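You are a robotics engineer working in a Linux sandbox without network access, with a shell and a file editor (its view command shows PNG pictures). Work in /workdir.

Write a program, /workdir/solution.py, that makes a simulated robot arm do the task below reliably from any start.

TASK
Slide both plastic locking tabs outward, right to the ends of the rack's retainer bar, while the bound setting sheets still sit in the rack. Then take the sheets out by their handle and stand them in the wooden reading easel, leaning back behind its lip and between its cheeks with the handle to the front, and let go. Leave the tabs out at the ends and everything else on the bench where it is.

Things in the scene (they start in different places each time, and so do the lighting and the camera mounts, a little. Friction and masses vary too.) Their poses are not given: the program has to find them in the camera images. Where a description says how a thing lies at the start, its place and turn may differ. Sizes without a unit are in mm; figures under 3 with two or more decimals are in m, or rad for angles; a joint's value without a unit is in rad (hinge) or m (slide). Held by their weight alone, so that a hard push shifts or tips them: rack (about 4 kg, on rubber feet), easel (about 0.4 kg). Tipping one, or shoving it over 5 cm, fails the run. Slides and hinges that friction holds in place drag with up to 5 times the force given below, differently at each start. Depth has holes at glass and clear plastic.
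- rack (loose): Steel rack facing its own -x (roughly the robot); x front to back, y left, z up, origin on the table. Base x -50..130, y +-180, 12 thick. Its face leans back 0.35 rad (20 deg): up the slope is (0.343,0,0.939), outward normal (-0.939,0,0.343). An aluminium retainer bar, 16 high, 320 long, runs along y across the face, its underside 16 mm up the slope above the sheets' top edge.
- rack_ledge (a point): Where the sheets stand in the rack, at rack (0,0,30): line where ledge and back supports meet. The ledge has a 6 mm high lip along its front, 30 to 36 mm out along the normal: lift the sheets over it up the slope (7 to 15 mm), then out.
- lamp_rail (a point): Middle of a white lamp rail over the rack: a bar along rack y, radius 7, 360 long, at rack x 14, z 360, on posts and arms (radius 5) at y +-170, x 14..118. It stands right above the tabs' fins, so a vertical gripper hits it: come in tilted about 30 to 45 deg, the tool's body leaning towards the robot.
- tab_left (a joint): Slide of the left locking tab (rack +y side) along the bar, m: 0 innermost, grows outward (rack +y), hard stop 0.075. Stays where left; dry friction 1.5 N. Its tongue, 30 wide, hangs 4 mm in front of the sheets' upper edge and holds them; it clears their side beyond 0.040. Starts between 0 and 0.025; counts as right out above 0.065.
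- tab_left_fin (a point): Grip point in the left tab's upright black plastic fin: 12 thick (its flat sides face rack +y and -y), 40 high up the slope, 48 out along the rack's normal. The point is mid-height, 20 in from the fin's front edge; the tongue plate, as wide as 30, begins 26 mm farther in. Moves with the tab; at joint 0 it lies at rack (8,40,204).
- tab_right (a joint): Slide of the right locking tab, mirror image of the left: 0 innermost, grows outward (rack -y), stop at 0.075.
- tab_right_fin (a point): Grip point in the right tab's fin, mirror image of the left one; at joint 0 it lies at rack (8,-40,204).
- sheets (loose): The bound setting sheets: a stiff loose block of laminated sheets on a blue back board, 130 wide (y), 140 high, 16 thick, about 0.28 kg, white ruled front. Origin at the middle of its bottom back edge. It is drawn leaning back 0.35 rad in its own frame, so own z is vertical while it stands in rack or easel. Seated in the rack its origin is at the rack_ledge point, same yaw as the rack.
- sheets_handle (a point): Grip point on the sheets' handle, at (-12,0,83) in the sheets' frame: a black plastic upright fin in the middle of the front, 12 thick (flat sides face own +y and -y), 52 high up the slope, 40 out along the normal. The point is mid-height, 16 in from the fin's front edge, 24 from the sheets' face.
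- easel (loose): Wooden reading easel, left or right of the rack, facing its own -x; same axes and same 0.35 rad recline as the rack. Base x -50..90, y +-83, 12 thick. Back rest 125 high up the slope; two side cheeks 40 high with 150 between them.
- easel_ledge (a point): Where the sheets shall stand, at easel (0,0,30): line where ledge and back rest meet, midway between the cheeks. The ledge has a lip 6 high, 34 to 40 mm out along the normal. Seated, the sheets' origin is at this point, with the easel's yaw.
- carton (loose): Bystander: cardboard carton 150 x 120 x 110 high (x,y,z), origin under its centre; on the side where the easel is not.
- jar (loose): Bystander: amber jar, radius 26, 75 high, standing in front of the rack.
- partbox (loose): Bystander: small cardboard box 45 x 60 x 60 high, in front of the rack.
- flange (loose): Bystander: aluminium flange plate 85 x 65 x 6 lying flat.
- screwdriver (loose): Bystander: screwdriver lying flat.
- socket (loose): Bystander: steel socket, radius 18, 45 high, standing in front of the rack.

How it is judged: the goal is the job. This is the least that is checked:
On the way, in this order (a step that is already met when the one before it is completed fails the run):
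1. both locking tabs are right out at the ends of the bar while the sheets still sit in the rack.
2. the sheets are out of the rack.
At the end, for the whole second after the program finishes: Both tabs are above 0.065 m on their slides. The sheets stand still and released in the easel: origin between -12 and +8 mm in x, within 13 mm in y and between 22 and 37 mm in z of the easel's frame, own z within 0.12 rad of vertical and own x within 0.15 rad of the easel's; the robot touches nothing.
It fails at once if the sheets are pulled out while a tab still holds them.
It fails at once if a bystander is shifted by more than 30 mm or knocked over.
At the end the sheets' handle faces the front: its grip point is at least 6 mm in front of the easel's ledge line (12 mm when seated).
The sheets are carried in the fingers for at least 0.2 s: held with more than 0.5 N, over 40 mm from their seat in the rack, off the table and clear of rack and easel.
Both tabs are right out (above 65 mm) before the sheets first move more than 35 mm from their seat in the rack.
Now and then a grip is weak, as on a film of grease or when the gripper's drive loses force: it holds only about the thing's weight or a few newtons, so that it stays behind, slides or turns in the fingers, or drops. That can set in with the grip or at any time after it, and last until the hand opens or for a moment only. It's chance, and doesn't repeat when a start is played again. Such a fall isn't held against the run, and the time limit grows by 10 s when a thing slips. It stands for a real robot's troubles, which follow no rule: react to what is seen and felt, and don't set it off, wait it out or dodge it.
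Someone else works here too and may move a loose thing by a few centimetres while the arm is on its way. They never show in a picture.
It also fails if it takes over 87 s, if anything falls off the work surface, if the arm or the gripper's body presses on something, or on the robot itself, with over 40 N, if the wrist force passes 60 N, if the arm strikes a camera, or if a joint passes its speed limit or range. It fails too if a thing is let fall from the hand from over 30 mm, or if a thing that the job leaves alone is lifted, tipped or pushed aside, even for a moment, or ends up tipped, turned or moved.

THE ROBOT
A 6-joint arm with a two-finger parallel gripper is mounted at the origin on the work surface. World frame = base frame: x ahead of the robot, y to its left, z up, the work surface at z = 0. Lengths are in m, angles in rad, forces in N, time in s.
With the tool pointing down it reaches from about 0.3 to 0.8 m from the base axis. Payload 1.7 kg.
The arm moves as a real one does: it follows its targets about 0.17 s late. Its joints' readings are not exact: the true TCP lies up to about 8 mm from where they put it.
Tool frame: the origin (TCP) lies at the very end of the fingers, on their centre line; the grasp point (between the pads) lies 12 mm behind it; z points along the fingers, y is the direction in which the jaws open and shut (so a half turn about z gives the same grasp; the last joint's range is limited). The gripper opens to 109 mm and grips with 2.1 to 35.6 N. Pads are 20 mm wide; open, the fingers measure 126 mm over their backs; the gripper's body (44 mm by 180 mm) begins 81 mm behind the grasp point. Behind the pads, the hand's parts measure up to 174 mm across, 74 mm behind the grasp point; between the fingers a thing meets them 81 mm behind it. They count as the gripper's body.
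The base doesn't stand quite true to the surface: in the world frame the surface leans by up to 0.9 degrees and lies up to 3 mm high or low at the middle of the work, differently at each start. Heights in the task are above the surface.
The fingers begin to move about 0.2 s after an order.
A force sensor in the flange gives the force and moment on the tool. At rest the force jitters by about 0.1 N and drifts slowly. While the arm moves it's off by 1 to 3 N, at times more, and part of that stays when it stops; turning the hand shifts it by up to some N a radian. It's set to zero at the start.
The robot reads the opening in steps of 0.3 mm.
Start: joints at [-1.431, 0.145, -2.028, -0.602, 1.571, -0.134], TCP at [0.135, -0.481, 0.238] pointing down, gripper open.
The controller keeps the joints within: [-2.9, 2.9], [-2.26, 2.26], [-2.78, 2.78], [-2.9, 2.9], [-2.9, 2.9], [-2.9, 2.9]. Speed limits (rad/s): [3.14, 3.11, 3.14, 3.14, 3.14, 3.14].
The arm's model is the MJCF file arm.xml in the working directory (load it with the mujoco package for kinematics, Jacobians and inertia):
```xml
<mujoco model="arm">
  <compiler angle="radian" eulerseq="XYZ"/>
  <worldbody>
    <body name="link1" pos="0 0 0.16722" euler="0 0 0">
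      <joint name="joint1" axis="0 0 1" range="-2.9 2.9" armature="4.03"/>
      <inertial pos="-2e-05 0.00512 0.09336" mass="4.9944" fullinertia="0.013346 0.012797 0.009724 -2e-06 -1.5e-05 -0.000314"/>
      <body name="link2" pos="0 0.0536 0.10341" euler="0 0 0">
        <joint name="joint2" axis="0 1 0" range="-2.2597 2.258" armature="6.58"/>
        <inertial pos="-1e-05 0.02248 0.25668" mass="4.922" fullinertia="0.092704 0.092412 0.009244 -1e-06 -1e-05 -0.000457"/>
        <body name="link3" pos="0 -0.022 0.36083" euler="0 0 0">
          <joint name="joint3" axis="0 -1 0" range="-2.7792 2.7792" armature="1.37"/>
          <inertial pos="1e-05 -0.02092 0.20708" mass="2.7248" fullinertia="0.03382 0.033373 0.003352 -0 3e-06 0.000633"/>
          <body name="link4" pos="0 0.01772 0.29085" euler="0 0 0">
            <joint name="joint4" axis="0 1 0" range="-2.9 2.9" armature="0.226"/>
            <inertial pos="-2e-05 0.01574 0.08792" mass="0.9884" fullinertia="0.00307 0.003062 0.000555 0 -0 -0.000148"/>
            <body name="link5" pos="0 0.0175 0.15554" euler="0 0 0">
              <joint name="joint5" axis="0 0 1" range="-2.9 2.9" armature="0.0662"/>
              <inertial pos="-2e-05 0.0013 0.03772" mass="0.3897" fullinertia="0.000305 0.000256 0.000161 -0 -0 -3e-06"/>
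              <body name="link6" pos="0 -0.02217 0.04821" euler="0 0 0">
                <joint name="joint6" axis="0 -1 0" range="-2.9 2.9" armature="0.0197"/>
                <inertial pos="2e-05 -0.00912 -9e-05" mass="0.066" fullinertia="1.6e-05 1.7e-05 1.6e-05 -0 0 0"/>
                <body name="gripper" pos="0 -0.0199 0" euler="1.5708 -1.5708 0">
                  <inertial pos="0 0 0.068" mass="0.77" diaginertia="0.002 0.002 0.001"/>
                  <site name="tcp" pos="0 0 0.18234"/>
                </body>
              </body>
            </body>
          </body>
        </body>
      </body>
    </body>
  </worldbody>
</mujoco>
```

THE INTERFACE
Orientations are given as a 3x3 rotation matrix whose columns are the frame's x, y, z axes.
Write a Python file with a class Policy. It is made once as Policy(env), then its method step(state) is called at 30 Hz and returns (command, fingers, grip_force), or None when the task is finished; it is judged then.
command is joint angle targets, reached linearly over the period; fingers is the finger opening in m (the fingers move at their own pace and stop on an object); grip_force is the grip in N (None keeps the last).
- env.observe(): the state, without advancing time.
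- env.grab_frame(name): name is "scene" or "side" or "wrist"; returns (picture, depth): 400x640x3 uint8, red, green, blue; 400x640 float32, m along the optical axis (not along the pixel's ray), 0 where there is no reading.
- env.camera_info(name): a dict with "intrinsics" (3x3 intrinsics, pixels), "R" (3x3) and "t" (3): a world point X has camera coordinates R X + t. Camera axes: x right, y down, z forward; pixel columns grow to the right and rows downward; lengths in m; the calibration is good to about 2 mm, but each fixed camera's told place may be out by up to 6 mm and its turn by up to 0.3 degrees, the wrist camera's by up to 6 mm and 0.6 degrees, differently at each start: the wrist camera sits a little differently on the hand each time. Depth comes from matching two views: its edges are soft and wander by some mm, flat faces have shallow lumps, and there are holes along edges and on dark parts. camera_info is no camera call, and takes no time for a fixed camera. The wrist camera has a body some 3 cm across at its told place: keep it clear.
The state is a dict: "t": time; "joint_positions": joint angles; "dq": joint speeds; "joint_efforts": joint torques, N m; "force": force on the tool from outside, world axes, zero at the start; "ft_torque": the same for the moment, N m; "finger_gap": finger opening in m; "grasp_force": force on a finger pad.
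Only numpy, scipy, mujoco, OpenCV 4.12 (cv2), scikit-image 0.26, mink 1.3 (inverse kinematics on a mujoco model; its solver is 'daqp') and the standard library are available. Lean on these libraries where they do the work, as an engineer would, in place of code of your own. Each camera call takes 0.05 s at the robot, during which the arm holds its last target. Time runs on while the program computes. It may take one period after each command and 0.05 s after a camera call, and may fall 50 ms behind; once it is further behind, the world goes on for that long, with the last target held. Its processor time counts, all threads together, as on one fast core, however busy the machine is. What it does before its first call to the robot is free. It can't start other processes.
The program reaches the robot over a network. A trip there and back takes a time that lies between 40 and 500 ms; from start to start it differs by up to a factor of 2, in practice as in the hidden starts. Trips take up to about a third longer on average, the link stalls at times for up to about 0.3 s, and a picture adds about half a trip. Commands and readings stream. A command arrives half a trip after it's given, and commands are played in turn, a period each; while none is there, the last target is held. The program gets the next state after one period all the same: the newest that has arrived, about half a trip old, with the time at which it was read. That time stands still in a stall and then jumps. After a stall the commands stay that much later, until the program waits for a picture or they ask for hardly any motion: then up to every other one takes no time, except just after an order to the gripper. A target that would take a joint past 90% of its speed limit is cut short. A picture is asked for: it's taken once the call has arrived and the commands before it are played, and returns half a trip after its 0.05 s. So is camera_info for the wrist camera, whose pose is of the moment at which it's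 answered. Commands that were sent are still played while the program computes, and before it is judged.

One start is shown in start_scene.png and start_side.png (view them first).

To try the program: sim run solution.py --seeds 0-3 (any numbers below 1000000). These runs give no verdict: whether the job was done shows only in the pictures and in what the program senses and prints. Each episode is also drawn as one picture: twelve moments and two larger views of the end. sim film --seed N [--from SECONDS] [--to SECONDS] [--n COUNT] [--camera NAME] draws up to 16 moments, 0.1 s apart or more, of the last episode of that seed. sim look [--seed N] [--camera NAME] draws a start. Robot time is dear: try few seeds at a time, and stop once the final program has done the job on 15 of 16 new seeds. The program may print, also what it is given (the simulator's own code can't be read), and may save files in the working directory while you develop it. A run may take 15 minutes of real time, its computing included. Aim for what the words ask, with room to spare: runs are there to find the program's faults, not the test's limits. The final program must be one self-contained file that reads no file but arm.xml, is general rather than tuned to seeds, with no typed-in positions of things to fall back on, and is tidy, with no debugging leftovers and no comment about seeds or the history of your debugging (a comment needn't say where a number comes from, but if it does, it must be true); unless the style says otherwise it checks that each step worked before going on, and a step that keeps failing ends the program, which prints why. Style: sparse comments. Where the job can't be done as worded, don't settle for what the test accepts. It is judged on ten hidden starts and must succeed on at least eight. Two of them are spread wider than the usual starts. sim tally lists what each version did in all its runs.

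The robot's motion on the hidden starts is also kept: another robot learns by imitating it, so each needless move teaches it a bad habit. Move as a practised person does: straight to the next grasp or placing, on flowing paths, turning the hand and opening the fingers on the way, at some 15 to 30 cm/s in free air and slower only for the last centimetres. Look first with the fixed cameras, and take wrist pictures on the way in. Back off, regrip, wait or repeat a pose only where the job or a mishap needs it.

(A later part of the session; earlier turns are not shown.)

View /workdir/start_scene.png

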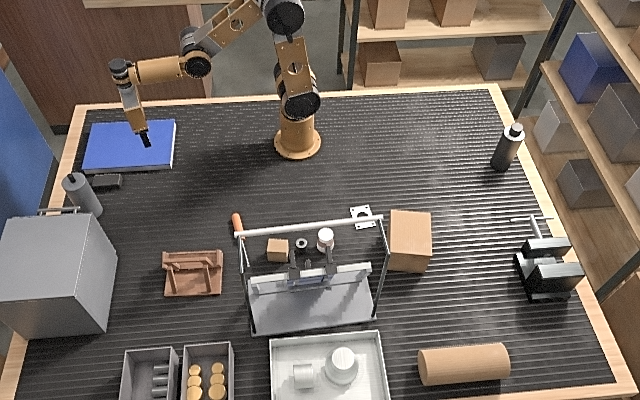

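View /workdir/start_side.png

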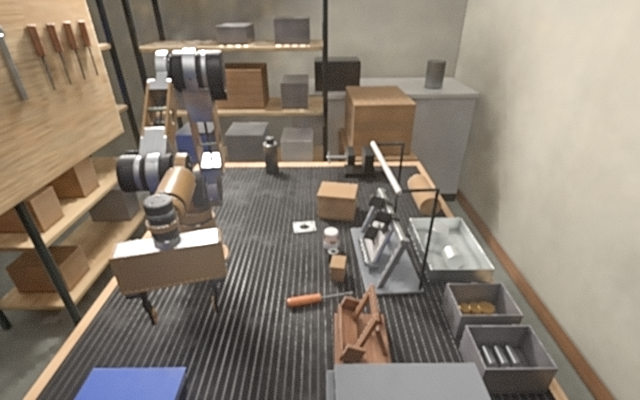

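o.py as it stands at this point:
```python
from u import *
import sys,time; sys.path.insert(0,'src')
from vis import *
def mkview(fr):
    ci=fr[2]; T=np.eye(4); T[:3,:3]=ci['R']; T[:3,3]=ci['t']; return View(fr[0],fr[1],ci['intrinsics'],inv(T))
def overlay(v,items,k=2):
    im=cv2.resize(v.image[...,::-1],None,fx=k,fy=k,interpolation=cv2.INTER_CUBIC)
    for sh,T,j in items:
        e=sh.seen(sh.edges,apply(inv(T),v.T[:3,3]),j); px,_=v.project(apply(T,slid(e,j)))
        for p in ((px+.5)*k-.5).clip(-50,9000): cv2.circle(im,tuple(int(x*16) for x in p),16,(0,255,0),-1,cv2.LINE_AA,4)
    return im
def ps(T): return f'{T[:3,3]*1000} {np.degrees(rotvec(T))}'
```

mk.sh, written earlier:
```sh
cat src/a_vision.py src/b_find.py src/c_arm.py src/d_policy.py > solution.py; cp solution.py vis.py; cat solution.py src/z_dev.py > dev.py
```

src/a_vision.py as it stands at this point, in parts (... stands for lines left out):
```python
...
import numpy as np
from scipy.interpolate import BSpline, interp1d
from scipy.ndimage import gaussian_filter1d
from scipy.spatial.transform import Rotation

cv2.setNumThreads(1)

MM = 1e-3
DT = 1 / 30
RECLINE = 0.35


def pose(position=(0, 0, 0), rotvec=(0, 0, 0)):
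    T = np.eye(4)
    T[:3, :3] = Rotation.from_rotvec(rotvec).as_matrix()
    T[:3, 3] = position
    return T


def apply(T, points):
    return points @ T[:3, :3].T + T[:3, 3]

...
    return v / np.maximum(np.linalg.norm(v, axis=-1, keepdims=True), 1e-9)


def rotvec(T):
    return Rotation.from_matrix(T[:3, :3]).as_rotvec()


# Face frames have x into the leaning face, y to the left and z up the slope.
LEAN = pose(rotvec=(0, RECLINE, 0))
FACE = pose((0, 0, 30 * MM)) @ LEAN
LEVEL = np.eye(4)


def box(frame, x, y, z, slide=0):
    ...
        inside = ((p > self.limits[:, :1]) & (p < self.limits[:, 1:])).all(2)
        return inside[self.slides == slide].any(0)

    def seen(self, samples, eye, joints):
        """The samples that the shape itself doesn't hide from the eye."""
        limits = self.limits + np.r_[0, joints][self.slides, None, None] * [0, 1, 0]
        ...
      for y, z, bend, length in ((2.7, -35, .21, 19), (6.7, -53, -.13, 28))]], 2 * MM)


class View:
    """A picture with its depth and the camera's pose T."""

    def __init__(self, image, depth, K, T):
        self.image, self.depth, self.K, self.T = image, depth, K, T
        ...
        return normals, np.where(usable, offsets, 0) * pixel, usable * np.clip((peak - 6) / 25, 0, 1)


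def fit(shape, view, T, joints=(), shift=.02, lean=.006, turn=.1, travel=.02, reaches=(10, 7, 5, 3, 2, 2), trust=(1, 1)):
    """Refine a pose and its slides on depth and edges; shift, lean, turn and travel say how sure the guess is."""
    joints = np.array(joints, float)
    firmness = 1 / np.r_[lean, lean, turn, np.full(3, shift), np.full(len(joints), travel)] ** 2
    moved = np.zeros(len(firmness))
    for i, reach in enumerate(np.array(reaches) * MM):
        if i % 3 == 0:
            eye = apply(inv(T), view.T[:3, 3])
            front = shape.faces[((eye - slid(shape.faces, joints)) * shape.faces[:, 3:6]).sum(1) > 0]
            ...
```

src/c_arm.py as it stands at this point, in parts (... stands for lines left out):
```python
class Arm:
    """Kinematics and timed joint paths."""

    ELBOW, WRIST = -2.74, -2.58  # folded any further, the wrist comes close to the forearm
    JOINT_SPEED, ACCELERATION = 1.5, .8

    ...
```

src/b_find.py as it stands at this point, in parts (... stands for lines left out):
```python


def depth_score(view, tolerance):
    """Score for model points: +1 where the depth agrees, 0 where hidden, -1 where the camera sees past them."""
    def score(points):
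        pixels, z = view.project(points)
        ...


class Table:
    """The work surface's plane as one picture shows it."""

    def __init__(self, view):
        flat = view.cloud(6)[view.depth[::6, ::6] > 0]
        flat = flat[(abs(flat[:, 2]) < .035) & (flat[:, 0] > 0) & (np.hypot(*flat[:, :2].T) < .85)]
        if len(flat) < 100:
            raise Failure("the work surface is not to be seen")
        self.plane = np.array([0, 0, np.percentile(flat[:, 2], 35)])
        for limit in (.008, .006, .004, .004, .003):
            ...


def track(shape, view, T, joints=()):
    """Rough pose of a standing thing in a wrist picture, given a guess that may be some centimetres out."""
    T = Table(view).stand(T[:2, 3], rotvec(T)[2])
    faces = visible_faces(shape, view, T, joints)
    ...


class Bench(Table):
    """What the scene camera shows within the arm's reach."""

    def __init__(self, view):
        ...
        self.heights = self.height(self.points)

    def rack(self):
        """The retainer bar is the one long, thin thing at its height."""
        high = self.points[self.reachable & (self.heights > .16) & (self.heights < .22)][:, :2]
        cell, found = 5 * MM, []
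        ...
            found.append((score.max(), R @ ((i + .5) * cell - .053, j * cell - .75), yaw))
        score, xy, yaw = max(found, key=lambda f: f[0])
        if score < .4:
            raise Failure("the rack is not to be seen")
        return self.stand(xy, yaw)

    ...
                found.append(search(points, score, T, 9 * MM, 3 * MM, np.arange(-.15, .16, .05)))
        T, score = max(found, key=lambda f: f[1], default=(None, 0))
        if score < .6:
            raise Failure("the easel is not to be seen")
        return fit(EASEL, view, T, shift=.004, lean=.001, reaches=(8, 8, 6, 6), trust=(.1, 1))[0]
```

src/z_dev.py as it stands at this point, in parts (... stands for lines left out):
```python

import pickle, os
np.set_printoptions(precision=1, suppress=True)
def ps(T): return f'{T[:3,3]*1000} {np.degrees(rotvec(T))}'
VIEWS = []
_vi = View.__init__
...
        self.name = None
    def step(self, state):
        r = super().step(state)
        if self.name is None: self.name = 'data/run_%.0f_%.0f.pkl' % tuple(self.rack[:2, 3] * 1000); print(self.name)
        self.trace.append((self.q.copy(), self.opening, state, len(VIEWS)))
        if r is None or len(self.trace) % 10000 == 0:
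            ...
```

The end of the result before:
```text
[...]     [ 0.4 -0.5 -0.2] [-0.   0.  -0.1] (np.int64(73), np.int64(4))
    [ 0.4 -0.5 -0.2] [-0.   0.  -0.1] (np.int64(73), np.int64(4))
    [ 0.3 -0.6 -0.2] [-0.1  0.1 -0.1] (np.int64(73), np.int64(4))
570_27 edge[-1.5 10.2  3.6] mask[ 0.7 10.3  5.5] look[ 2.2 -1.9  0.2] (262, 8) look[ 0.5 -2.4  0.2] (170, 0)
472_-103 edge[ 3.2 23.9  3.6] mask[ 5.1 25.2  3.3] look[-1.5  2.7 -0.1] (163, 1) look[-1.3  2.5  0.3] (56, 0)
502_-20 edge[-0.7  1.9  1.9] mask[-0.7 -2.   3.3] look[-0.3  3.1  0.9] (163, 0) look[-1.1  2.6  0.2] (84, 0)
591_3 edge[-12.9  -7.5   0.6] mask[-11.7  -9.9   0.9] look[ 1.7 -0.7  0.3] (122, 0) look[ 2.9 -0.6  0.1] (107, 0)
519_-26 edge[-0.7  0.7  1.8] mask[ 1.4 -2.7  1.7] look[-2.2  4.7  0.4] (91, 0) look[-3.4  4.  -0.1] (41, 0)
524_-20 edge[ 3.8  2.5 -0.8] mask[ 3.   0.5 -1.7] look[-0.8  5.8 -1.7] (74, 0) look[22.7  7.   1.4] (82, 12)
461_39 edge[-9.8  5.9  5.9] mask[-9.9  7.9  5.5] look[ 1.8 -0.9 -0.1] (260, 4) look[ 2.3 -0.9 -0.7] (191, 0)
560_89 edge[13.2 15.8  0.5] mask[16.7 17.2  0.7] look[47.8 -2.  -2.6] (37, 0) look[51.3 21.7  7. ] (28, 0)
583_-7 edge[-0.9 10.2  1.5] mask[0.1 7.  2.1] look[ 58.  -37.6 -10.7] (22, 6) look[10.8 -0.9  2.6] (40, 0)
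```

```bash
cd /workdir; python - <<'E'
s=open('src/a_vision.py').read()
s=s.replace('''    def seen(self, samples''','''    def distance(self, points):
        p = self.local(points)
        return np.linalg.norm(p - p.clip(self.limits[:, :1], self.limits[:, 1:]), axis=2).min(0)

    def seen(self, samples''')
s=s.replace('''

class View:''','''LAMP = Shape([
    box(LEVEL, (7, 21), (-180, 180), (353, 367)),
    *pair(LEVEL, (14, 123), (165, 175), (355, 365)),
    *pair(LEVEL, (113, 123), (165, 175), (12, 360))], 10 * MM)
HAND = Shape([
    box(LEVEL, (-10, 10), (-28, 28), (-86, 0)),
    box(LEVEL, (-22, 22), (-90, 90), (-165, -86)),
    box(LEVEL, (55, 85), (-27, 3), (-178, -148)),
    box(LEVEL, (-35, 35), (-35, 35), (-265, -165))], 20 * MM)

SEAT = pose((0, 0, 30 * MM))
HANDLE = np.array([-12, 0, 83]) * MM
TAB_STOP = 75 * MM
OUTWARD = np.array([1, -1])


class View:''')
s=s.replace('''def rotvec(T):
    return Rotation.from_matrix(T[:3, :3]).as_rotvec()
''','''def rotvec(T):
    return Rotation.from_matrix(T[:3, :3]).as_rotvec()


def between(a, b, share):
    T = a @ pose(rotvec=share * rotvec(inv(a) @ b))
    T[:3, 3] = a[:3, 3] + share * (b[:3, 3] - a[:3, 3])
    return T
''')
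s=s.replace("reaches=(10, 7, 5, 3, 2, 2), trust=(1, 1)):","\n        reaches=(10, 8, 6, 4, 3, 2, 2), trust=(1, 1)):").replace("travel=.02, \n","travel=.02,\n").replace("i % 3 == 0","i % 4 == 0")
open('src/a_vision.py','w').write(s)
s=open('src/c_arm.py').read()
s=s.replace("-2.74, -2.58","-2.755, -2.65")
a=s.index("    def miss("); b=s.index("    def path(")
s=s[:a]+'''    def reaches(self, T, q):
        """Whether the arm gets to a pose with its wrist motor clear of the table and the base."""
        error = inv(T) @ self.forward(self.solve(T, q))
        x, y, z = self.config.data.body("link4").xpos
        return (np.linalg.norm(error[:3, 3]) < 2 * MM and np.linalg.norm(rotvec(error)) < .03
                and z > .09 and (np.hypot(x, y) > .125 or z > .24))

'''+s[b:]
open('src/c_arm.py','w').write(s)
E
cat > src/b_find.py <<'E'


def visible_faces(shape, view, T, joints=(), count=250):
    eye = apply(inv(T), view.T[:3, 3])
    faces = shape.faces[(unit(eye - slid(shape.faces, joints)) * shape.faces[:, 3:6]).sum(1) > .2]
    faces = np.random.default_rng(0).permutation(faces)[:3 * count]
    return shape.seen(faces, eye, joints)[:count]


def depth_score(view, tolerance):
    """Score for model points: +1 where the depth agrees, 0 where hidden, -1 where the camera sees past them."""
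    def score(points):
        pixels, z = view.project(points)
        measured = view.read(view.depth, pixels)
        error = (measured - z) / tolerance
        return np.where(measured > 0, np.maximum(1 - abs(error), np.where(error > 0, -1, 0)), 0)
    return score


def confirmed(shape, view, T, least, joints=()):
    """Whether the depth bears out at least this share of the shape's front and refutes little of it."""
    scores = depth_score(view, 8 * MM)(apply(T, slid(visible_faces(shape, view, T, joints, 600), joints)))
    agreed, refuted = (scores > .4).mean(), (scores < -.5).mean()
    return agreed > least and refuted < .15 * agreed


def grid(span, step, axes=np.eye(3)[:2]):
    ticks = np.arange(-round(span / step), round(span / step) + 1) * step
    return np.array(list(itertools.product(ticks, repeat=len(axes)))) @ axes


def turned(T, angles):
    return [T @ pose(rotvec=(0, 0, a)) for a in angles]


def pitched(sheets, angle):
    """The sheets leant further back about their grip point."""
    return sheets @ pose(HANDLE, (0, angle, 0)) @ pose(-HANDLE)


def search(points, score, poses, shifts):
    """The best of some poses under the best of some shifts, and its score."""
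    scores = np.array([score(apply(T, points) + shifts[:, None]).mean(1) for T in poses])
    i, j = np.unravel_index(scores.argmax(), scores.shape)
    return pose(shifts[j]) @ poses[i], scores[i, j]


class Table:
    """The work surface's plane as one picture shows it."""

    def __init__(self, view):
        flat = view.cloud(6)[view.depth[::6, ::6] > 0]
        flat = flat[(abs(flat[:, 2]) < .035) & (flat[:, 0] > 0) & (np.hypot(*flat[:, :2].T) < .85)]
        if len(flat) < 100:
            raise Failure("the work surface is not to be seen")
        self.plane = np.array([0, 0, np.percentile(flat[:, 2], 35)])
        for limit in (.008, .006, .004, .004, .003):
            near = flat[abs(self.height(flat)) < limit]
            self.plane = np.linalg.lstsq(np.c_[near[:, :2], np.ones(len(near))], near[:, 2], rcond=None)[0]

    def height(self, points):
        return points[..., 2] - points[..., :2] @ self.plane[:2] - self.plane[2]

    def stand(self, xy, yaw):
        a, b, c = self.plane
        return pose((*xy, a * xy[0] + b * xy[1] + c), (b, -a, 0)) @ pose(rotvec=(0, 0, yaw))


class Bench(Table):
    """What the scene camera shows within the arm's reach."""

    def __init__(self, view):
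        super().__init__(view)
        self.view, self.points = view, view.cloud()
        radius = np.hypot(self.points[..., 0], self.points[..., 1])
        self.reachable = (view.depth > 0) & (self.points[..., 0] > .1) & (radius > .25) & (radius < .82)
        self.heights = self.height(self.points)

    def rack(self):
        """The retainer bar is the one long, thin thing at its height."""
        high = self.points[self.reachable & (self.heights > .16) & (self.heights < .22)][:, :2]
        cell, bar_x, found = 5 * MM, 42 * MM, []
        for yaw in np.arange(-.7, .71, .04):
            R = pose(rotvec=(0, 0, yaw))[:2, :2]
            cells = np.histogram2d(*(high @ R).T, bins=(200, 300), range=((0, 1), (-.75, .75)))[0] > 0
            thick = cv2.dilate(cells.astype(np.float32), np.ones((3, 2)))
            score = cv2.blur(thick, (64, 3)) - cv2.blur(thick, (80, 25))
            i, j = np.unravel_index(score.argmax(), score.shape)
            found.append((score.max(), R @ ((i + .5) * cell - bar_x, j * cell - .75), yaw))
        score, xy, yaw = max(found, key=lambda f: f[0])
        if score < .35:
            raise Failure("the rack is not to be seen")
        return self.stand(xy, yaw)

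    def easel(self):
        """The easel is the low, wood-coloured patch that its outline fills best."""
        view = self.view
        red, _, blue = np.moveaxis(view.smooth, -1, 0)
        wood = (red - blue > .14 * (red + blue) + 5).astype(np.uint8)
        wood = cv2.morphologyEx(wood, cv2.MORPH_CLOSE, np.ones((5, 5)))
        soft = cv2.GaussianBlur(wood.astype(np.float32), (0, 0), 2)

        def score(points):
            pixels, z = view.project(points)
            measured = view.read(view.depth, pixels)
            return view.read(soft, pixels) * ((measured == 0) | (measured > z - .05))

        _, labels, stats, _ = cv2.connectedComponentsWithStats(wood)
        found = []
        for label in 1 + np.flatnonzero(stats[1:, cv2.CC_STAT_AREA] > 900):
            patch = (labels == label) & self.reachable
            if patch.sum() > 700 and np.median(self.heights[patch]) < .07:
                T = self.stand(np.median(self.points[patch], axis=0)[:2] - (.04, 0), 0)
                points = visible_faces(EASEL, view, T)[:, :3]
                T, _ = search(points, score, turned(T, np.linspace(-.75, .75, 11)), grid(.05, 10 * MM))
                found.append(search(points, score, turned(T, np.linspace(-.15, .15, 7)), grid(9 * MM, 3 * MM)))
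        T, score = max(found, key=lambda f: f[1], default=(None, 0))
        if score < .6:
            raise Failure("the easel is not to be seen")
        return T

    def clutter(self):
        """Points of things on the table: those that stand out from it in height or in colour."""
        colour = cv2.medianBlur(self.view.image, 5).astype(float)
        odd = abs(colour - np.median(colour[self.reachable], axis=0)).max(2) > 70
        return self.points[self.reachable & (self.heights < .2) & (odd | (self.heights > .015))]


def track(shape, view, T, joints=(), span=.06):
    """Rough pose of a standing thing in a wrist picture, given a guess that may be some centimetres out."""
    T = Table(view).stand(T[:2, 3], rotvec(T)[2])
    faces = visible_faces(shape, view, T, joints, 400)
    points = faces[faces[:, 6] == 0, :3]
    T, _ = search(points, depth_score(view, 16 * MM), turned(T, np.linspace(-.2, .2, 5)), grid(span, 10 * MM))
    return search(points, depth_score(view, 10 * MM), turned(T, np.linspace(-.09, .09, 7)), grid(9 * MM, 3 * MM))[0]


def find_rack(view, guess):
    """The rack's pose and how far out its left and right tabs are."""
    T, joints = track(RACK, view, guess, (0, 0)), []
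    front = RACK.faces[RACK.faces[:, 3:6] @ FACE[:3, 0] < -.9]
    for slide, side in enumerate(OUTWARD, 1):
        trials = side * np.arange(-4, 80, 2) * MM
        points = front[front[:, 6] == slide, :3] + trials[:, None, None] * [0, 1, 0]
        joints.append(trials[depth_score(view, 15 * MM)(apply(T, points)).mean(1).argmax()])
    T, joints = fit(RACK, view, T, joints, lean=.01)
    if not confirmed(RACK, view, T, .3, joints):
        raise Failure("the wrist camera doesn't find the rack")
    return T, joints * OUTWARD


def find_easel(view, guess, least, span=.06):
    T, _ = fit(EASEL, view, track(EASEL, view, guess, span=span), lean=.003, reaches=(10, 10, 8, 8, 6, 4, 3, 2, 2))
    return T if confirmed(EASEL, view, T, least) else None


def find_sheets(view, guess, pitches=(-.1, 0, .1), axes=(0, 2)):
    """The sheets near a guess, maybe pitched about their handle and shifted along two axes of their face frame."""
    axes = (guess @ LEAN)[:3, axes].T
    points = visible_faces(SHEETS, view, guess)[:, :3]
    T, _ = search(points, depth_score(view, 14 * MM), [pitched(guess, a) for a in pitches], grid(.032, 8 * MM, axes))
    T, _ = search(points, depth_score(view, 8 * MM), [pitched(T, a) for a in (-.05, 0, .05)], grid(.006, 2 * MM, axes))
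    T, _ = fit(SHEETS, view, T, lean=.05)
    # The black clip above the handle tells top from bottom.
    clip, blank = (np.median(view.read(view.smooth[..., 1], view.project(apply(
        T @ LEAN, np.array([(-17, y, up) for y in (-15, -11, 11, 15)]) * MM))[0])) for up in (104, 122))
    return T if confirmed(SHEETS, view, T, .35) and clip < .75 * blank else None


def find_fallen_sheets(view, known):
    """The sheets lying face up anywhere in the picture; known(points) marks what belongs to other things."""
    points, depth = view.cloud(3), view.solid[::3, ::3]
    mask = (depth > 0) & (view.depth[::3, ::3] > 0) & (Table(view).height(points) > 8 * MM)
    mask[mask] = ~known(points[mask])
    count, labels = cv2.connectedComponents(cv2.morphologyEx(mask.astype(np.uint8), cv2.MORPH_OPEN, np.ones((2, 2))))
    for label in range(1, count):
        patch = (labels == label) & mask
        if ((3 * depth[patch] / view.K[0, 0]) ** 2).sum() < .004:
            continue
        flat = points[patch]
        for share in (85, 85, 100):
            centre = flat.mean(0)
            axes = np.linalg.svd(flat - centre, full_matrices=False)[2]
            off = abs((flat - centre) @ axes[2])
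            flat = flat[off <= np.percentile(off, share)]
        flat = points[patch][abs((points[patch] - centre) @ axes[2]) < 3 * MM]
        middle, _, angle = cv2.minAreaRect(((flat - centre) @ axes[:2].T).astype(np.float32))
        inward = axes[2] * np.sign(axes[2] @ (centre - view.T[:3, 3]))
        for turn in np.radians(angle + np.array([0, 90, 180, 270])):
            up = np.array([np.cos(turn), np.sin(turn)]) @ axes[:2]
            T = pose(centre + middle @ axes[:2])
            T[:3, :3] = np.c_[inward, np.cross(up, inward), up]
            T = find_sheets(view, T @ pose((16 * MM, 0, -70 * MM)) @ inv(LEAN), pitches=(0,), axes=(1, 2))
            if T is not None:
                return T
    return None
E
python - <<'E'
s=open('/workdir/src/a_vision.py').read()
s=s.replace('''RECLINE = 0.35

''','''RECLINE = 0.35


class Failure(Exception):
    """The job can't go on; the message says why."""


class Mishap(Exception):
    """A step went wrong in a way that another try may mend."""

''')
open('/workdir/src/a_vision.py','w').write(s)
E
cat > src/d_policy.py <<'E'


FAST, MEDIUM, SLOW = .28, .15, .05
GRIP, OPENING, WIDE = 35., .030, .109
GRASP_DEPTH, FINGER_THICKNESS, FIN_INSIDE = 12 * MM, 8.5 * MM, 34 * MM
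TIME_LIMIT = 87


def clearance(shape, poses, obstacles):
    return min(shape.distance(apply(inv(T), obstacles)).min() for T in poses)


def face_coordinates(frame, sheets):
    """The sheets' origin in a rack or easel: mm out along the normal, to the left and up the slope."""
    return apply(inv(frame @ FACE), sheets[:3, 3]) * (-1, 1, 1) / MM


class Policy:
    def __init__(self, env):
        self.env, self.arm = env, Arm()
        self.state = env.observe()
        self.q, self.opening = self.state["joint_positions"].copy(), WIDE
        self.free_force = self.state["force"]
        self.held = None  # the sheets' pose in the tool frame while they are gripped
        self.bystanders = np.empty((0, 3))
        self.job = self.run()

    def step(self, state):
        self.state = state
        try:
            if state["t"] > TIME_LIMIT - 2:
                raise Failure("the time is up")
            next(self.job)
        except StopIteration:
            return None
        except Failure as reason:
            print("Stopped:", reason)
            return None
        return self.q, self.opening, GRIP

    def run(self):
        self.survey()
        yield from self.slide_tabs()
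        for _ in range(5):
            try:
                way_out = [] if self.held is not None else (yield from self.grasp())
                yield from self.carry(way_out)
                yield from self.place()
            except Mishap as mishap:
                print("Mishap:", mishap)
                yield from self.recover()
            if self.held is None and self.stands_in_easel():
                print("Done: both tabs are out and the sheets stand in the easel.")
                return
        raise Failure("the sheets are not in the easel after five tries")

    # Moving and looking

    def tool(self):
        return self.arm.forward(self.state["joint_positions"])

    def load(self):
        return np.linalg.norm(self.state["force"] - self.free_force)

    def wait(self, seconds, until=lambda: False):
        for _ in range(round(seconds / DT)):
            if until():
                return
            yield

    def move(self, *waypoints, limit=25):
        """Follow a path, giving it up if the load passes the limit or the sheets slip."""
        targets = self.arm.path(self.q, waypoints)
        for i, self.q in enumerate(targets):
            yield
            if self.load() > limit:
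                yield from self.back_off(targets[:i + 1])
                raise Mishap("the hand met something on its way")
            if self.held is not None and (self.empty() or self.weak() and self.in_rack(self.carried())):
                braking = np.minimum(i + np.cumsum([.75, .5, .25]), len(targets) - 1)
                for self.q in interp1d(range(len(targets)), targets, axis=0)(braking):
                    yield
                raise Mishap("the grip on the sheets gave way")

    def back_off(self, targets):
        """Return to where the path was 15 mm before the hand was stopped."""
        poses = [self.arm.forward(q) for q in targets]
        away = np.linalg.norm(np.array(poses)[:, :3, 3] - self.tool()[:3, 3], axis=1)
        before = np.flatnonzero(away[:away.argmin()] > 15 * MM)
        for self.q in self.arm.path(self.q, [(poses[before.max(initial=0)], MEDIUM)]):
            yield

    def camera(self, name):
        info = self.env.camera_info(name)
        T = np.eye(4)
        T[:3, :3], T[:3, 3] = info["R"], info["t"]
        return info["intrinsics"], inv(T)

    def look(self):
        """A wrist picture, taken once the arm has caught up with its target."""
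        yield from self.wait(.27)
        image, depth = self.env.grab_frame("wrist")
        self.state = self.env.observe()
        self.free_force = self.state["force"]
        return View(image, depth, self.lens, self.tool() @ self.mount)

    def survey(self):
        """Find rack and easel in the scene camera, and the wrist camera's true mount from the fingers it sees."""
        self.bench = Bench(View(*self.env.grab_frame("scene"), *self.camera("scene")))
        self.rack, self.easel = self.bench.rack(), self.bench.easel()
        view = View(*self.env.grab_frame("wrist"), *self.camera("wrist"))
        jaws = OUTWARD * self.state["finger_gap"] / 2
        T, _ = fit(FINGERS, view, self.tool(), jaws, .004, .002, .002, 1e-4, (15, 10, 8, 5, 4, 3), (1, 0))
        T, _ = fit(FINGERS, view, T, jaws, .004, .006, .006, 1e-4, (2, 1.5, 1.5))
        self.lens, self.mount = view.K, inv(T) @ view.T

    def update_easel(self, view, least, span=.06):
        found = find_easel(view, self.easel, least, span)
        if found is not None:
            self.easel = found
        return found is not None

    def obstacles(self):
        return np.vstack([apply(self.rack, slid(RACK.edges[::2], self.tabs * OUTWARD)),
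                          apply(self.rack, LAMP.edges[:, :3]), apply(self.easel, EASEL.edges[::2, :3]),
                          self.bystanders])

    # The tabs

    def slide_tabs(self):
        self.opening = OPENING
        try:
            yield from self.move((hand(self.rack, (-.11, -.2, .29), .3), FAST),
                                 (hand(self.rack, (-.07, 0, .26), .55), FAST))
        except Mishap as mishap:
            raise Failure(mishap)
        view = yield from self.look()
        self.rack, self.tabs = find_rack(view, self.rack)
        self.update_easel(view, least=.12, span=.03)
        for _ in range(3):
            try:
                yield from self.push_tabs()
            except Mishap as mishap:
                print("Mishap:", mishap)
            view = yield from self.look()
            self.rack, self.tabs = find_rack(view, self.rack)
            if self.tabs.min() > TAB_STOP - 4 * MM:
                self.sheets = find_sheets(view, self.rack @ SEAT)
                if self.sheets is None:
                    raise Failure("the sheets are not in the rack")
                return
        raise Failure(f"the tabs get no further out than {np.round(self.tabs / MM)} mm")

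    def push_tabs(self):
        """Dip the fingers between the fins and push each to its stop with a finger's back."""
        def at(y, out=50, up=158):
            return hand(self.rack, on_face(out, y, up), .66)

        touch = (FIN_INSIDE + self.tabs - OPENING / 2 - FINGER_THICKNESS) / MM * OUTWARD
        # The arm gives a little under the tab's drag, so aim just past the stop.
        ends = (FIN_INSIDE + TAB_STOP + 2 * MM - OPENING / 2 - FINGER_THICKNESS) / MM * OUTWARD
        todo = np.flatnonzero(self.tabs <= TAB_STOP - 4 * MM)
        entry = touch.mean() if len(todo) != 1 else touch[todo[0]] - 20 * OUTWARD[todo[0]]
        way, end = [(at(entry, 85, 168), MEDIUM), (at(entry), .12)], entry
        for k in todo:
            side, end = OUTWARD[k], ends[k]
            yield from self.move(*way, (at(touch[k]), .09), (at((touch[k] + 3 * end) / 4), MEDIUM), (at(end), .03),
                                 limit=32)
            yield from self.wait(.13)
            way = [(at(end - side * 40), FAST)]
        yield from self.move((at(.7 * end), MEDIUM), (hand(self.rack, (-.065, 0, .205), .4), FAST), limit=40)

    # The sheets

    def empty(self):
        return self.state["finger_gap"] < 6 * MM

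    def weak(self):
        return self.state["grasp_force"] < .7 * GRIP

    def carried(self):
        return self.arm.forward(self.q) @ self.held

    def in_rack(self, sheets):
        out, y, up = face_coordinates(self.rack, sheets)
        return out < 26 and abs(y) < 30 and -6 < up < 25 and np.linalg.norm(rotvec(inv(self.rack) @ sheets)) < .35

    def stands_in_easel(self):
        T = inv(self.easel @ SEAT) @ self.sheets
        x, y, z = T[:3, 3] / MM
        return -9 < x < 5 and abs(y) < 11 and abs(z) < 4.5 and np.linalg.norm(rotvec(T)) < .09

    def holding(self, frame, out, y, up, pitch=0):
        """Tool pose that puts the gripped sheets at a place before a rack's or easel's face."""
        return frame @ pose(on_face(out, y, up), (0, pitch, 0)) @ inv(self.held)

    def choose_grip(self):
        """Grip on the handle, and a pose to come in by, for which there is room here and, if possible, at the easel."""
        obstacles, fallback = self.obstacles(), None
        for tilt in (.4, .33, .5, .26, .6, .19, .7, .12, .8, 1., 1.2, 1.4):
            grip = hand(self.sheets, HANDLE, tilt) @ pose((0, 0, GRASP_DEPTH))
            before = hand(self.sheets, HANDLE + (-.04, 0, .03), tilt)
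            poses = [grip]
            if self.in_rack(self.sheets):
                poses.append(pose(self.rack[:3, :3] @ (on_face(45, 0, 28) - on_face(0, 0, 0))) @ grip)
            if clearance(HAND, [grip, before], obstacles) > 8 * MM and all(self.arm.reaches(T, self.q) for T in poses):
                if self.arm.reaches(self.easel @ SEAT @ inv(self.sheets) @ grip, self.q):
                    return grip, before
                fallback = fallback or (grip, before)
        if fallback is None:
            raise Failure("there is no room for the hand at the sheets' handle")
        return fallback

    def grasp(self):
        """Grip the handle; returns the waypoints that take the sheets clear of where they are."""
        grip, before = self.choose_grip()
        self.opening = OPENING
        near = np.linalg.norm(grip[:3, 3] - self.tool()[:3, 3]) < .04
        turning = np.linalg.norm(rotvec(inv(self.tool()) @ grip)) > .5
        way = [] if near else [(pose((0, 0, .08)) @ before, FAST)] * int(turning) + [(before, .2)]
        yield from self.move(*way, (grip, SLOW), limit=25 if turning else 14)
        self.opening = 0
        yield from self.wait(1.5, lambda: self.state["finger_gap"] < 14 * MM)
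        yield from self.wait(.3, lambda: self.empty() or not self.weak())
        if not 9 * MM < self.state["finger_gap"] < 14 * MM:
            raise Mishap("the fingers didn't close on the handle")
        self.held = inv(self.tool()) @ self.sheets
        return self.way_out_of_rack() if self.in_rack(self.sheets) else self.way_up()

    def way_out_of_rack(self):
        """Over the lip, out from under the bar, then sideways in front of the tabs' fins."""
        out, y, _ = face_coordinates(self.rack, self.sheets)
        side = np.sign(apply(inv(self.rack), self.easel[:3, 3])[1])
        places = [(out + 1.5, y, 11, SLOW), (max(out + 3, 10), y, 11.5, SLOW), (max(out + 6, 24), y, 12, .1),
                  (65, y, 45, FAST), (100, side * 25, 50, FAST), (100, side * 110, 50, FAST)]
        return [(self.holding(self.rack, *place), speed) for *place, speed in places]

    def way_up(self):
        """From wherever the sheets came to rest: of some ways to lift and right them, the one with the most room."""
        start, goal, obstacles = self.tool(), self.hover(80), self.obstacles()

        def room(way):
            poses = [between(a, b, share) for a, b in zip([start, *way], way) for share in (.5, 1)]
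            if not all(self.arm.reaches(T, self.q) for T in way[:-1]):
                return -1
            return min(clearance(HAND, poses, obstacles),
                       clearance(SHEETS, [T @ self.held for T in poses[1:]], obstacles), .025)

        ways = []
        for back, righting in itertools.product((.02, .06, .1), (.4, .8)):
            away = -back * self.rack[:3, 0]
            lifted = pose(away / 2 + (0, 0, .06)) @ start
            high = between(start, goal, righting)
            high[:3, 3] = *(start[:2, 3] + away[:2]), max(.18, lifted[2, 3] + .02)
            ways.append([lifted, high, goal])
        return list(zip(max(ways, key=room), (.1, FAST, FAST)))

    def hover(self, out=40, y=0):
        """Before the easel, with the sheets tipped forward enough for the camera to see the ledge beneath them."""
        tilt = np.arccos(-(inv(self.held))[2, 2])
        return self.holding(self.easel, out, y, 57, -np.clip(.6 - tilt, 0, .17))

    def carry(self, way):
        """Bring the sheets before the easel, and see there how they hang and where the easel now stands."""
        side = np.sign(apply(inv(self.easel), self.rack[:3, 3])[1])
        if abs(apply(inv(self.easel), (way[-1][0] if way else self.tool())[:3, 3])[1]) > .12:
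            way = [*way, (self.hover(80, side * 100), FAST)]
        for viewpoint in ((40, 0), (75, side * 105)):
            yield from self.move(*way, (self.hover(*viewpoint), FAST))
            view, way = (yield from self.look()), []
            self.sheets = None if self.empty() else find_sheets(view, self.tool() @ self.held, np.arange(-.4, 1.5, .1))
            if self.sheets is None:
                self.sheets = self.carried()
                raise Mishap("the sheets are not to be seen in the hand")
            self.held = inv(self.tool()) @ self.sheets
            if not self.placeable():
                yield from self.lay_down(Table(view))
                raise Mishap("the sheets turned in the fingers and were laid down for a new grip")
            if self.update_easel(view, least=.04):
                return
        raise Failure("the wrist camera doesn't find the easel")

    def placeable(self):
        seated = self.holding(self.easel, 0, 0, 0)
        return self.arm.reaches(seated, self.q) and clearance(HAND, [seated], self.obstacles()) > 5 * MM

    def place(self):
        seated = self.holding(self.easel, 2, 0, -1)
        out, y, _ = face_coordinates(self.easel, self.sheets)
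        way = [(self.holding(self.easel, max(out - 15, 30), 0, 58), MEDIUM)] * int(abs(y) > 6)
        yield from self.move(*way, (self.holding(self.easel, 14, 0, 44), MEDIUM),
                             (self.holding(self.easel, 5, 0, 20), .1), (seated, .035), limit=14)
        yield from self.wait(1, lambda: np.linalg.norm(self.tool()[:3, 3] - seated[:3, 3]) < 4 * MM or self.load() > 14)
        if self.load() > 14:
            yield from self.move((self.hover(), MEDIUM), limit=np.inf)
            raise Mishap("the sheets caught on the easel")
        yield from self.release()
        self.sheets = self.easel @ SEAT
        yield from self.move((pose(-.04 * seated[:3, 2] - .035 * self.easel[:3, 0] + (0, 0, .02)) @ seated, .2))
        view = yield from self.look()
        self.update_easel(view, least=.1, span=.02)
        found = find_sheets(view, self.easel @ SEAT)
        if found is None:
            raise Mishap("the sheets are not to be seen in the easel")
        self.sheets = found

    def release(self):
        self.held, self.opening = None, OPENING
        yield from self.wait(.2)

    # Mending mishaps

    def lay_down(self, table):
        """Lay the sheets on their back on the clearest patch of table near the easel."""
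        taken = cKDTree(np.vstack([self.bench.clutter(), self.obstacles()])[:, :2])
        spots = apply(self.easel, grid(.14, .02) - (.2, 0, 0))[:, :2]
        merit = np.minimum(taken.query(spots)[0], .13) - .1 * np.linalg.norm(spots - self.easel[:2, 3], axis=1)
        for spot in spots[np.argsort(-merit)[:40]]:
            flat = table.stand(spot, rotvec(self.easel)[2]) @ pose((-.07, 0, MM), (0, np.pi / 2 - RECLINE, 0))
            down = flat @ inv(self.held)
            above = pose((0, 0, .13)) @ down
            if self.arm.reaches(down, self.q) and self.arm.reaches(above, self.q):
                yield from self.move((above, .2), (pose((0, 0, .03)) @ down, MEDIUM), (down, SLOW))
                yield from self.wait(.15)
                self.sheets = flat
                yield from self.release()
                return
        raise Failure("there is no place to lay the sheets down for a new grip")

    def recover(self):
        """Go on with the sheets if they are still carried; otherwise find where they are now."""
        if self.held is not None:
            self.sheets = self.carried()
            if not self.empty():
                if not self.in_rack(self.sheets):
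                    return
                _, y, up = face_coordinates(self.rack, self.sheets)
                back, self.held = self.holding(self.rack, 3, y, min(up, 11)), None
                for self.q in self.arm.path(self.q, [(back, .1)]):
                    yield
                self.sheets = self.rack @ SEAT
        yield from self.release()
        lost = apply(self.sheets, HANDLE)
        if self.in_rack(self.sheets):
            yield from self.wait(.2)
            if self.see_sheets((yield from self.look())):
                return
        self.opening = WIDE if np.linalg.norm(lost - self.tool()[:3, 3]) > .1 else OPENING
        for place in (lost, (lost + self.rack[:3, 3]) / 2, self.rack[:3, 3], self.easel[:3, 3]):
            x, y, _ = apply(inv(self.rack), place)
            start = self.arm.forward(self.q)
            way = [(start @ pose((0, 0, -.05)), MEDIUM)] * int(start[2, 3] < .15)
            try:
                yield from self.move(*way, (hand(self.rack, (min(x - .03, -.08), y, .24), .28), FAST))
            except Mishap as mishap:
                raise Failure(mishap)
            if self.see_sheets((yield from self.look())):
                return
        raise Failure("the sheets are nowhere to be seen with their handle up")

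    def see_sheets(self, view):
        """Look for the sheets where they were last, in rack and easel, then all over the picture."""
        def known(points):
            return ((RACK.distance(apply(inv(self.rack), points)) < 6 * MM)
                    | (EASEL.distance(apply(inv(self.easel), points)) < 6 * MM)
                    | (view.project(points)[1] < .19))

        self.update_easel(view, least=.2, span=.04)
        guesses = (find_sheets(view, T) for T in (self.sheets, self.rack @ SEAT, self.easel @ SEAT))
        found = next((T for T in guesses if T is not None), None)
        if found is None:
            found = find_fallen_sheets(view, known)
        if found is None:
            return False
        points = view.cloud(6)[(view.solid[::6, ::6] > 0) & (view.depth[::6, ::6] > 0)]
        points = points[(points[:, 2] > .04) & (np.linalg.norm(points - found[:3, 3], axis=1) < .3)]
        self.sheets = found
        self.bystanders = points[~known(points) & (SHEETS.distance(apply(inv(found), points)) > 15 * MM)]
        return True
E
sed -i 's/^from scipy.spatial.transform/from scipy.spatial import cKDTree\n&/' src/a_vision.py
cat > src/z_dev.py <<'E'


import pickle, os
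np.set_printoptions(precision=1, suppress=True)
def ps(T): return 'None' if T is None else f'{T[:3,3]*1000} {np.degrees(rotvec(T))}'
VIEWS = []
_vi = View.__init__
def _init(self, *a):
    _vi(self, *a); VIEWS.append(a)
View.__init__ = _init
Base = Policy
class Policy(Base):
    def __init__(self, env):
        self.trace = []
        super().__init__(env)
        self.name = None
        self.nv = 0
    def step(self, state):
        r = super().step(state)
        if self.name is None: self.name = 'data/run_%.0f_%.0f.pkl' % tuple(self.rack[:2, 3] * 1000); print(self.name)
        self.trace.append((self.q.copy(), self.opening, state, len(VIEWS)))
        if len(VIEWS) != self.nv:
            self.nv = len(VIEWS); s = getattr(self, 'sheets', None)
            print(f"{state['t']:.1f} R", ps(self.rack), getattr(self, 'tabs', np.zeros(0)) * 1000, 'E', ps(self.easel), 'S/E', ps(None if s is None else inv(self.easel) @ s))
        if r is None:
            pickle.dump(dict(trace=self.trace, views=VIEWS, rack=self.rack, easel=self.easel, mount=self.mount), open(self.name, 'wb'))
        return r
E
sh mk.sh
cat > kin.py <<'E'
# offline sweep of nominal paths: clearances and joint extremes
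from o import *
import vis
np.set_printoptions(precision=2)
def trial(X,Y,yaw,ex,ey,eyaw):
    class Env:
        def observe(s): return dict(t=0,joint_positions=np.array([-1.431,0.145,-2.028,-0.602,1.571,-0.134]),force=np.zeros(3),finger_gap=.109,grasp_force=0)
    p=Policy(Env()); R=pose((X,Y,0),(0,0,yaw)); E=pose((ex,ey,0),(0,0,eyaw)); n=[0]
    def survey(): p.rack,p.easel=R,E
    def look():
        yield
    def fr(v,g): n[0]+=1; return R,np.array([.01,.02] if n[0]==1 else [.075,.075])
    p.survey=survey; p.look=look; vis.find_rack=fr; vis.find_easel=lambda *a:E; vis.find_sheets=lambda v,g,*a:g
    st=p.state; log=[]
    while True:
        r=p.step(st)
        if r is None: break
        st=dict(t=0,joint_positions=r[0].copy(),force=np.zeros(3),finger_gap=max(r[1],.012),grasp_force=35*(r[1]==0))
        log.append((r[0].copy(),p.held,getattr(p,'tabs',np.zeros(2))))
    Q=np.array([l[0] for l in log]); Ts=[p.arm.forward(q) for q in Q]
    cam=np.array([apply(inv(R)@T,np.array([.07,-.012,-.163])) for T in Ts]); dc=np.hypot(cam[:,0]-.014,cam[:,2]-.36)-.022; dc[abs(cam[:,1])>.2]=1
    body=Shape([box(LEVEL,(-22,22),(-90,90),(-165,-86)),box(LEVEL,(-35,35),(-35,35),(-265,-165))],.05)
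    ob=np.vstack([apply(R,slid(RACK.edges[::2],np.array([.075,-.075]))),apply(R,LAMP.edges[:,:3]),apply(E,EASEL.edges[::2,:3])])
    db=min(clearance(body,[T],ob) for T in Ts[::2])
    S=[T@l[1] for T,l in zip(Ts,log) if l[1] is not None]
    if not S: print(X,Y,yaw,'no grasp'); return
    fin=apply(R,slid(RACK.edges[RACK.edges[:,6]>0],np.array([.075,-.075])))
    ds=clearance(SHEETS,S,fin); far=[s for s in S if abs(face_coordinates(E,s)[1])>15]; de=clearance(SHEETS,far,apply(E,EASEL.edges[:,:3]))
    mid=[s for s in S if 14<face_coordinates(R,s)[0]<60 and abs(face_coordinates(R,s)[1])<40]; dr=clearance(SHEETS,mid,apply(R,RACK.edges[RACK.edges[:,6]==0,:3]))
    low=min(s[2,3] for s in S if apply(inv(R),s[:3,3])[0]<-.06 and abs(apply(inv(R),s[:3,3])[1])<.2)
    tilt=np.arccos(-inv([l[1] for l in log if l[1] is not None][0])[2,2])
    print(f'{X} {Y} {yaw}: T {len(Q)/30:.1f} cam {dc.min()*1e3:.0f}@{dc.argmin()/30:.1f} body {db*1e3:.0f} sheets-fins {ds*1e3:.0f} -rack {dr*1e3:.1f} -easel {de*1e3:.0f} low {low*1e3:.0f} tilt {tilt:.2f} qmin {Q.min(0)[2:4]} dq {abs(np.diff(Q,axis=0)).max()*30:.2f}')
    return Q,Ts
import builtins; vis.print=lambda *a: a[0].startswith('Done') or builtins.print(*a)
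if __name__=='__main__':
  for X in (.43,.45,.48,.55,.64):
    for Y,yaw,ex,ey,eyaw in ((0,0,.42,.35,0),(.1,.22,.48,-.27,-.3),(-.12,.22,.38,-.45,.3),(.1,-.22,.38,.44,.3),(-.12,-.22,.54,.25,-.3)):
        trial(X,Y,yaw,ex,ey,eyaw)
E
python kin.py
```

```text
0.43 0 0: T 14.0 cam 7@5.5 body 19 sheets-fins 23 -rack 4.1 -easel 20 low 102 tilt 0.19 qmin [-2.75 -2.65] dq 1.50
0.43 0.1 0.22: T 14.6 cam 21@7.5 body 19 sheets-fins 1 -rack 4.1 -easel 20 low 102 tilt 0.26 qmin [-2.75 -2.65] dq 1.62
0.43 -0.12 0.22: T 13.6 cam -4@4.3 body 20 sheets-fins 25 -rack 4.1 -easel 21 low 102 tilt 0.40 qmin [-2.75 -2.26] dq 1.50
0.43 0.1 -0.22: T 14.3 cam -5@6.8 body 19 sheets-fins 25 -rack 4.0 -easel 20 low 101 tilt 0.33 qmin [-2.75 -2.61] dq 1.79
0.43 -0.12 -0.22: T 14.0 cam 25@7.9 body 19 sheets-fins 20 -rack 3.9 -easel 21 low 103 tilt 0.26 qmin [-2.75 -2.65] dq 1.77
0.45 0 0: T 14.4 cam 26@8.3 body 19 sheets-fins 18 -rack 4.1 -easel 20 low 98 tilt 0.33 qmin [-2.75 -2.62] dq 1.74
0.45 0.1 0.22: T 14.8 cam 30@5.6 body 20 sheets-fins 6 -rack 4.1 -easel 20 low 100 tilt 0.40 qmin [-2.75 -2.56] dq 1.62
0.45 -0.12 0.22: T 13.7 cam 12@4.4 body 20 sheets-fins 25 -rack 4.1 -easel 20 low 102 tilt 0.40 qmin [-2.75 -2.37] dq 1.50
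0.45 0.1 -0.22: T 14.1 cam 17@6.6 body 20 sheets-fins 25 -rack 4.0 -easel 20 low 102 tilt 0.40 qmin [-2.75 -2.65] dq 1.52
0.45 -0.12 -0.22: T 14.1 cam 30@4.9 body 20 sheets-fins 16 -rack 4.0 -easel 20 low 98 tilt 0.40 qmin [-2.75 -2.53] dq 1.60
0.48 0 0: T 14.1 cam 30@5.2 body 20 sheets-fins 20 -rack 4.1 -easel 20 low 102 tilt 0.40 qmin [-2.75 -2.46] dq 1.52
0.48 0.1 0.22: T 14.2 cam 30@5.5 body 20 sheets-fins 21 -rack 4.1 -easel 20 low 102 tilt 0.40 qmin [-2.75 -2.41] dq 1.41
0.48 -0.12 0.22: T 13.8 cam 30@4.9 body 20 sheets-fins 25 -rack 4.1 -easel 17 low 104 tilt 0.40 qmin [-2.69 -2.39] dq 1.35
0.48 0.1 -0.22: T 14.2 cam 30@5.5 body 20 sheets-fins 25 -rack 4.1 -easel 20 low 102 tilt 0.40 qmin [-2.74 -2.53] dq 1.50
0.48 -0.12 -0.22: T 13.7 cam 30@4.8 body 20 sheets-fins 24 -rack 4.0 -easel 20 low 104 tilt 0.40 qmin [-2.75 -2.39] dq 1.43
0.55 0 0: T 14.1 cam 30@5.3 body 20 sheets-fins 25 -rack 4.1 -easel 20 low 104 tilt 0.40 qmin [-2.7  -2.19] dq 1.07
0.55 0.1 0.22: T 14.4 cam 30@5.6 body 20 sheets-fins 25 -rack 4.1 -easel 20 low 104 tilt 0.40 qmin [-2.65 -2.26] dq 1.22
0.55 -0.12 0.22: T 14.1 cam 30@5.1 body 20 sheets-fins 25 -rack 3.9 -easel 0 low 103 tilt 0.40 qmin [-2.45 -2.14] dq 0.99
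0.55 0.1 -0.22: T 14.4 cam 30@5.6 body 20 sheets-fins 25 -rack 4.1 -easel 20 low 104 tilt 0.40 qmin [-2.61 -2.23] dq 1.34
0.55 -0.12 -0.22: T 13.8 cam 30@5.0 body 20 sheets-fins 25 -rack 4.1 -easel 20 low 104 tilt 0.40 qmin [-2.57 -2.15] dq 1.06
0.64 0 0: T 14.5 cam 30@5.5 body 20 sheets-fins 25 -rack 3.9 -easel 20 low 103 tilt 0.40 qmin [-2.63 -2.14] dq 0.86
0.64 0.1 0.22: T 14.7 cam 30@5.8 body 20 sheets-fins 25 -rack 3.9 -easel 20 low 104 tilt 0.40 qmin [-2.6  -2.24] dq 1.22
0.64 -0.12 0.22: T 14.6 cam 30@5.3 body 20 sheets-fins 25 -rack 4.0 -easel 0 low 102 tilt 0.40 qmin [-2.33 -1.89] dq 0.87
0.64 0.1 -0.22: T 14.9 cam 30@5.7 body 20 sheets-fins 25 -rack 3.9 -easel 20 low 103 tilt 0.40 qmin [-2.5  -2.06] dq 1.08
0.64 -0.12 -0.22: T 14.1 cam 30@5.2 body 20 sheets-fins 25 -rack 3.9 -easel 20 low 104 tilt 0.40 qmin [-2.48 -1.94] dq 0.86
```

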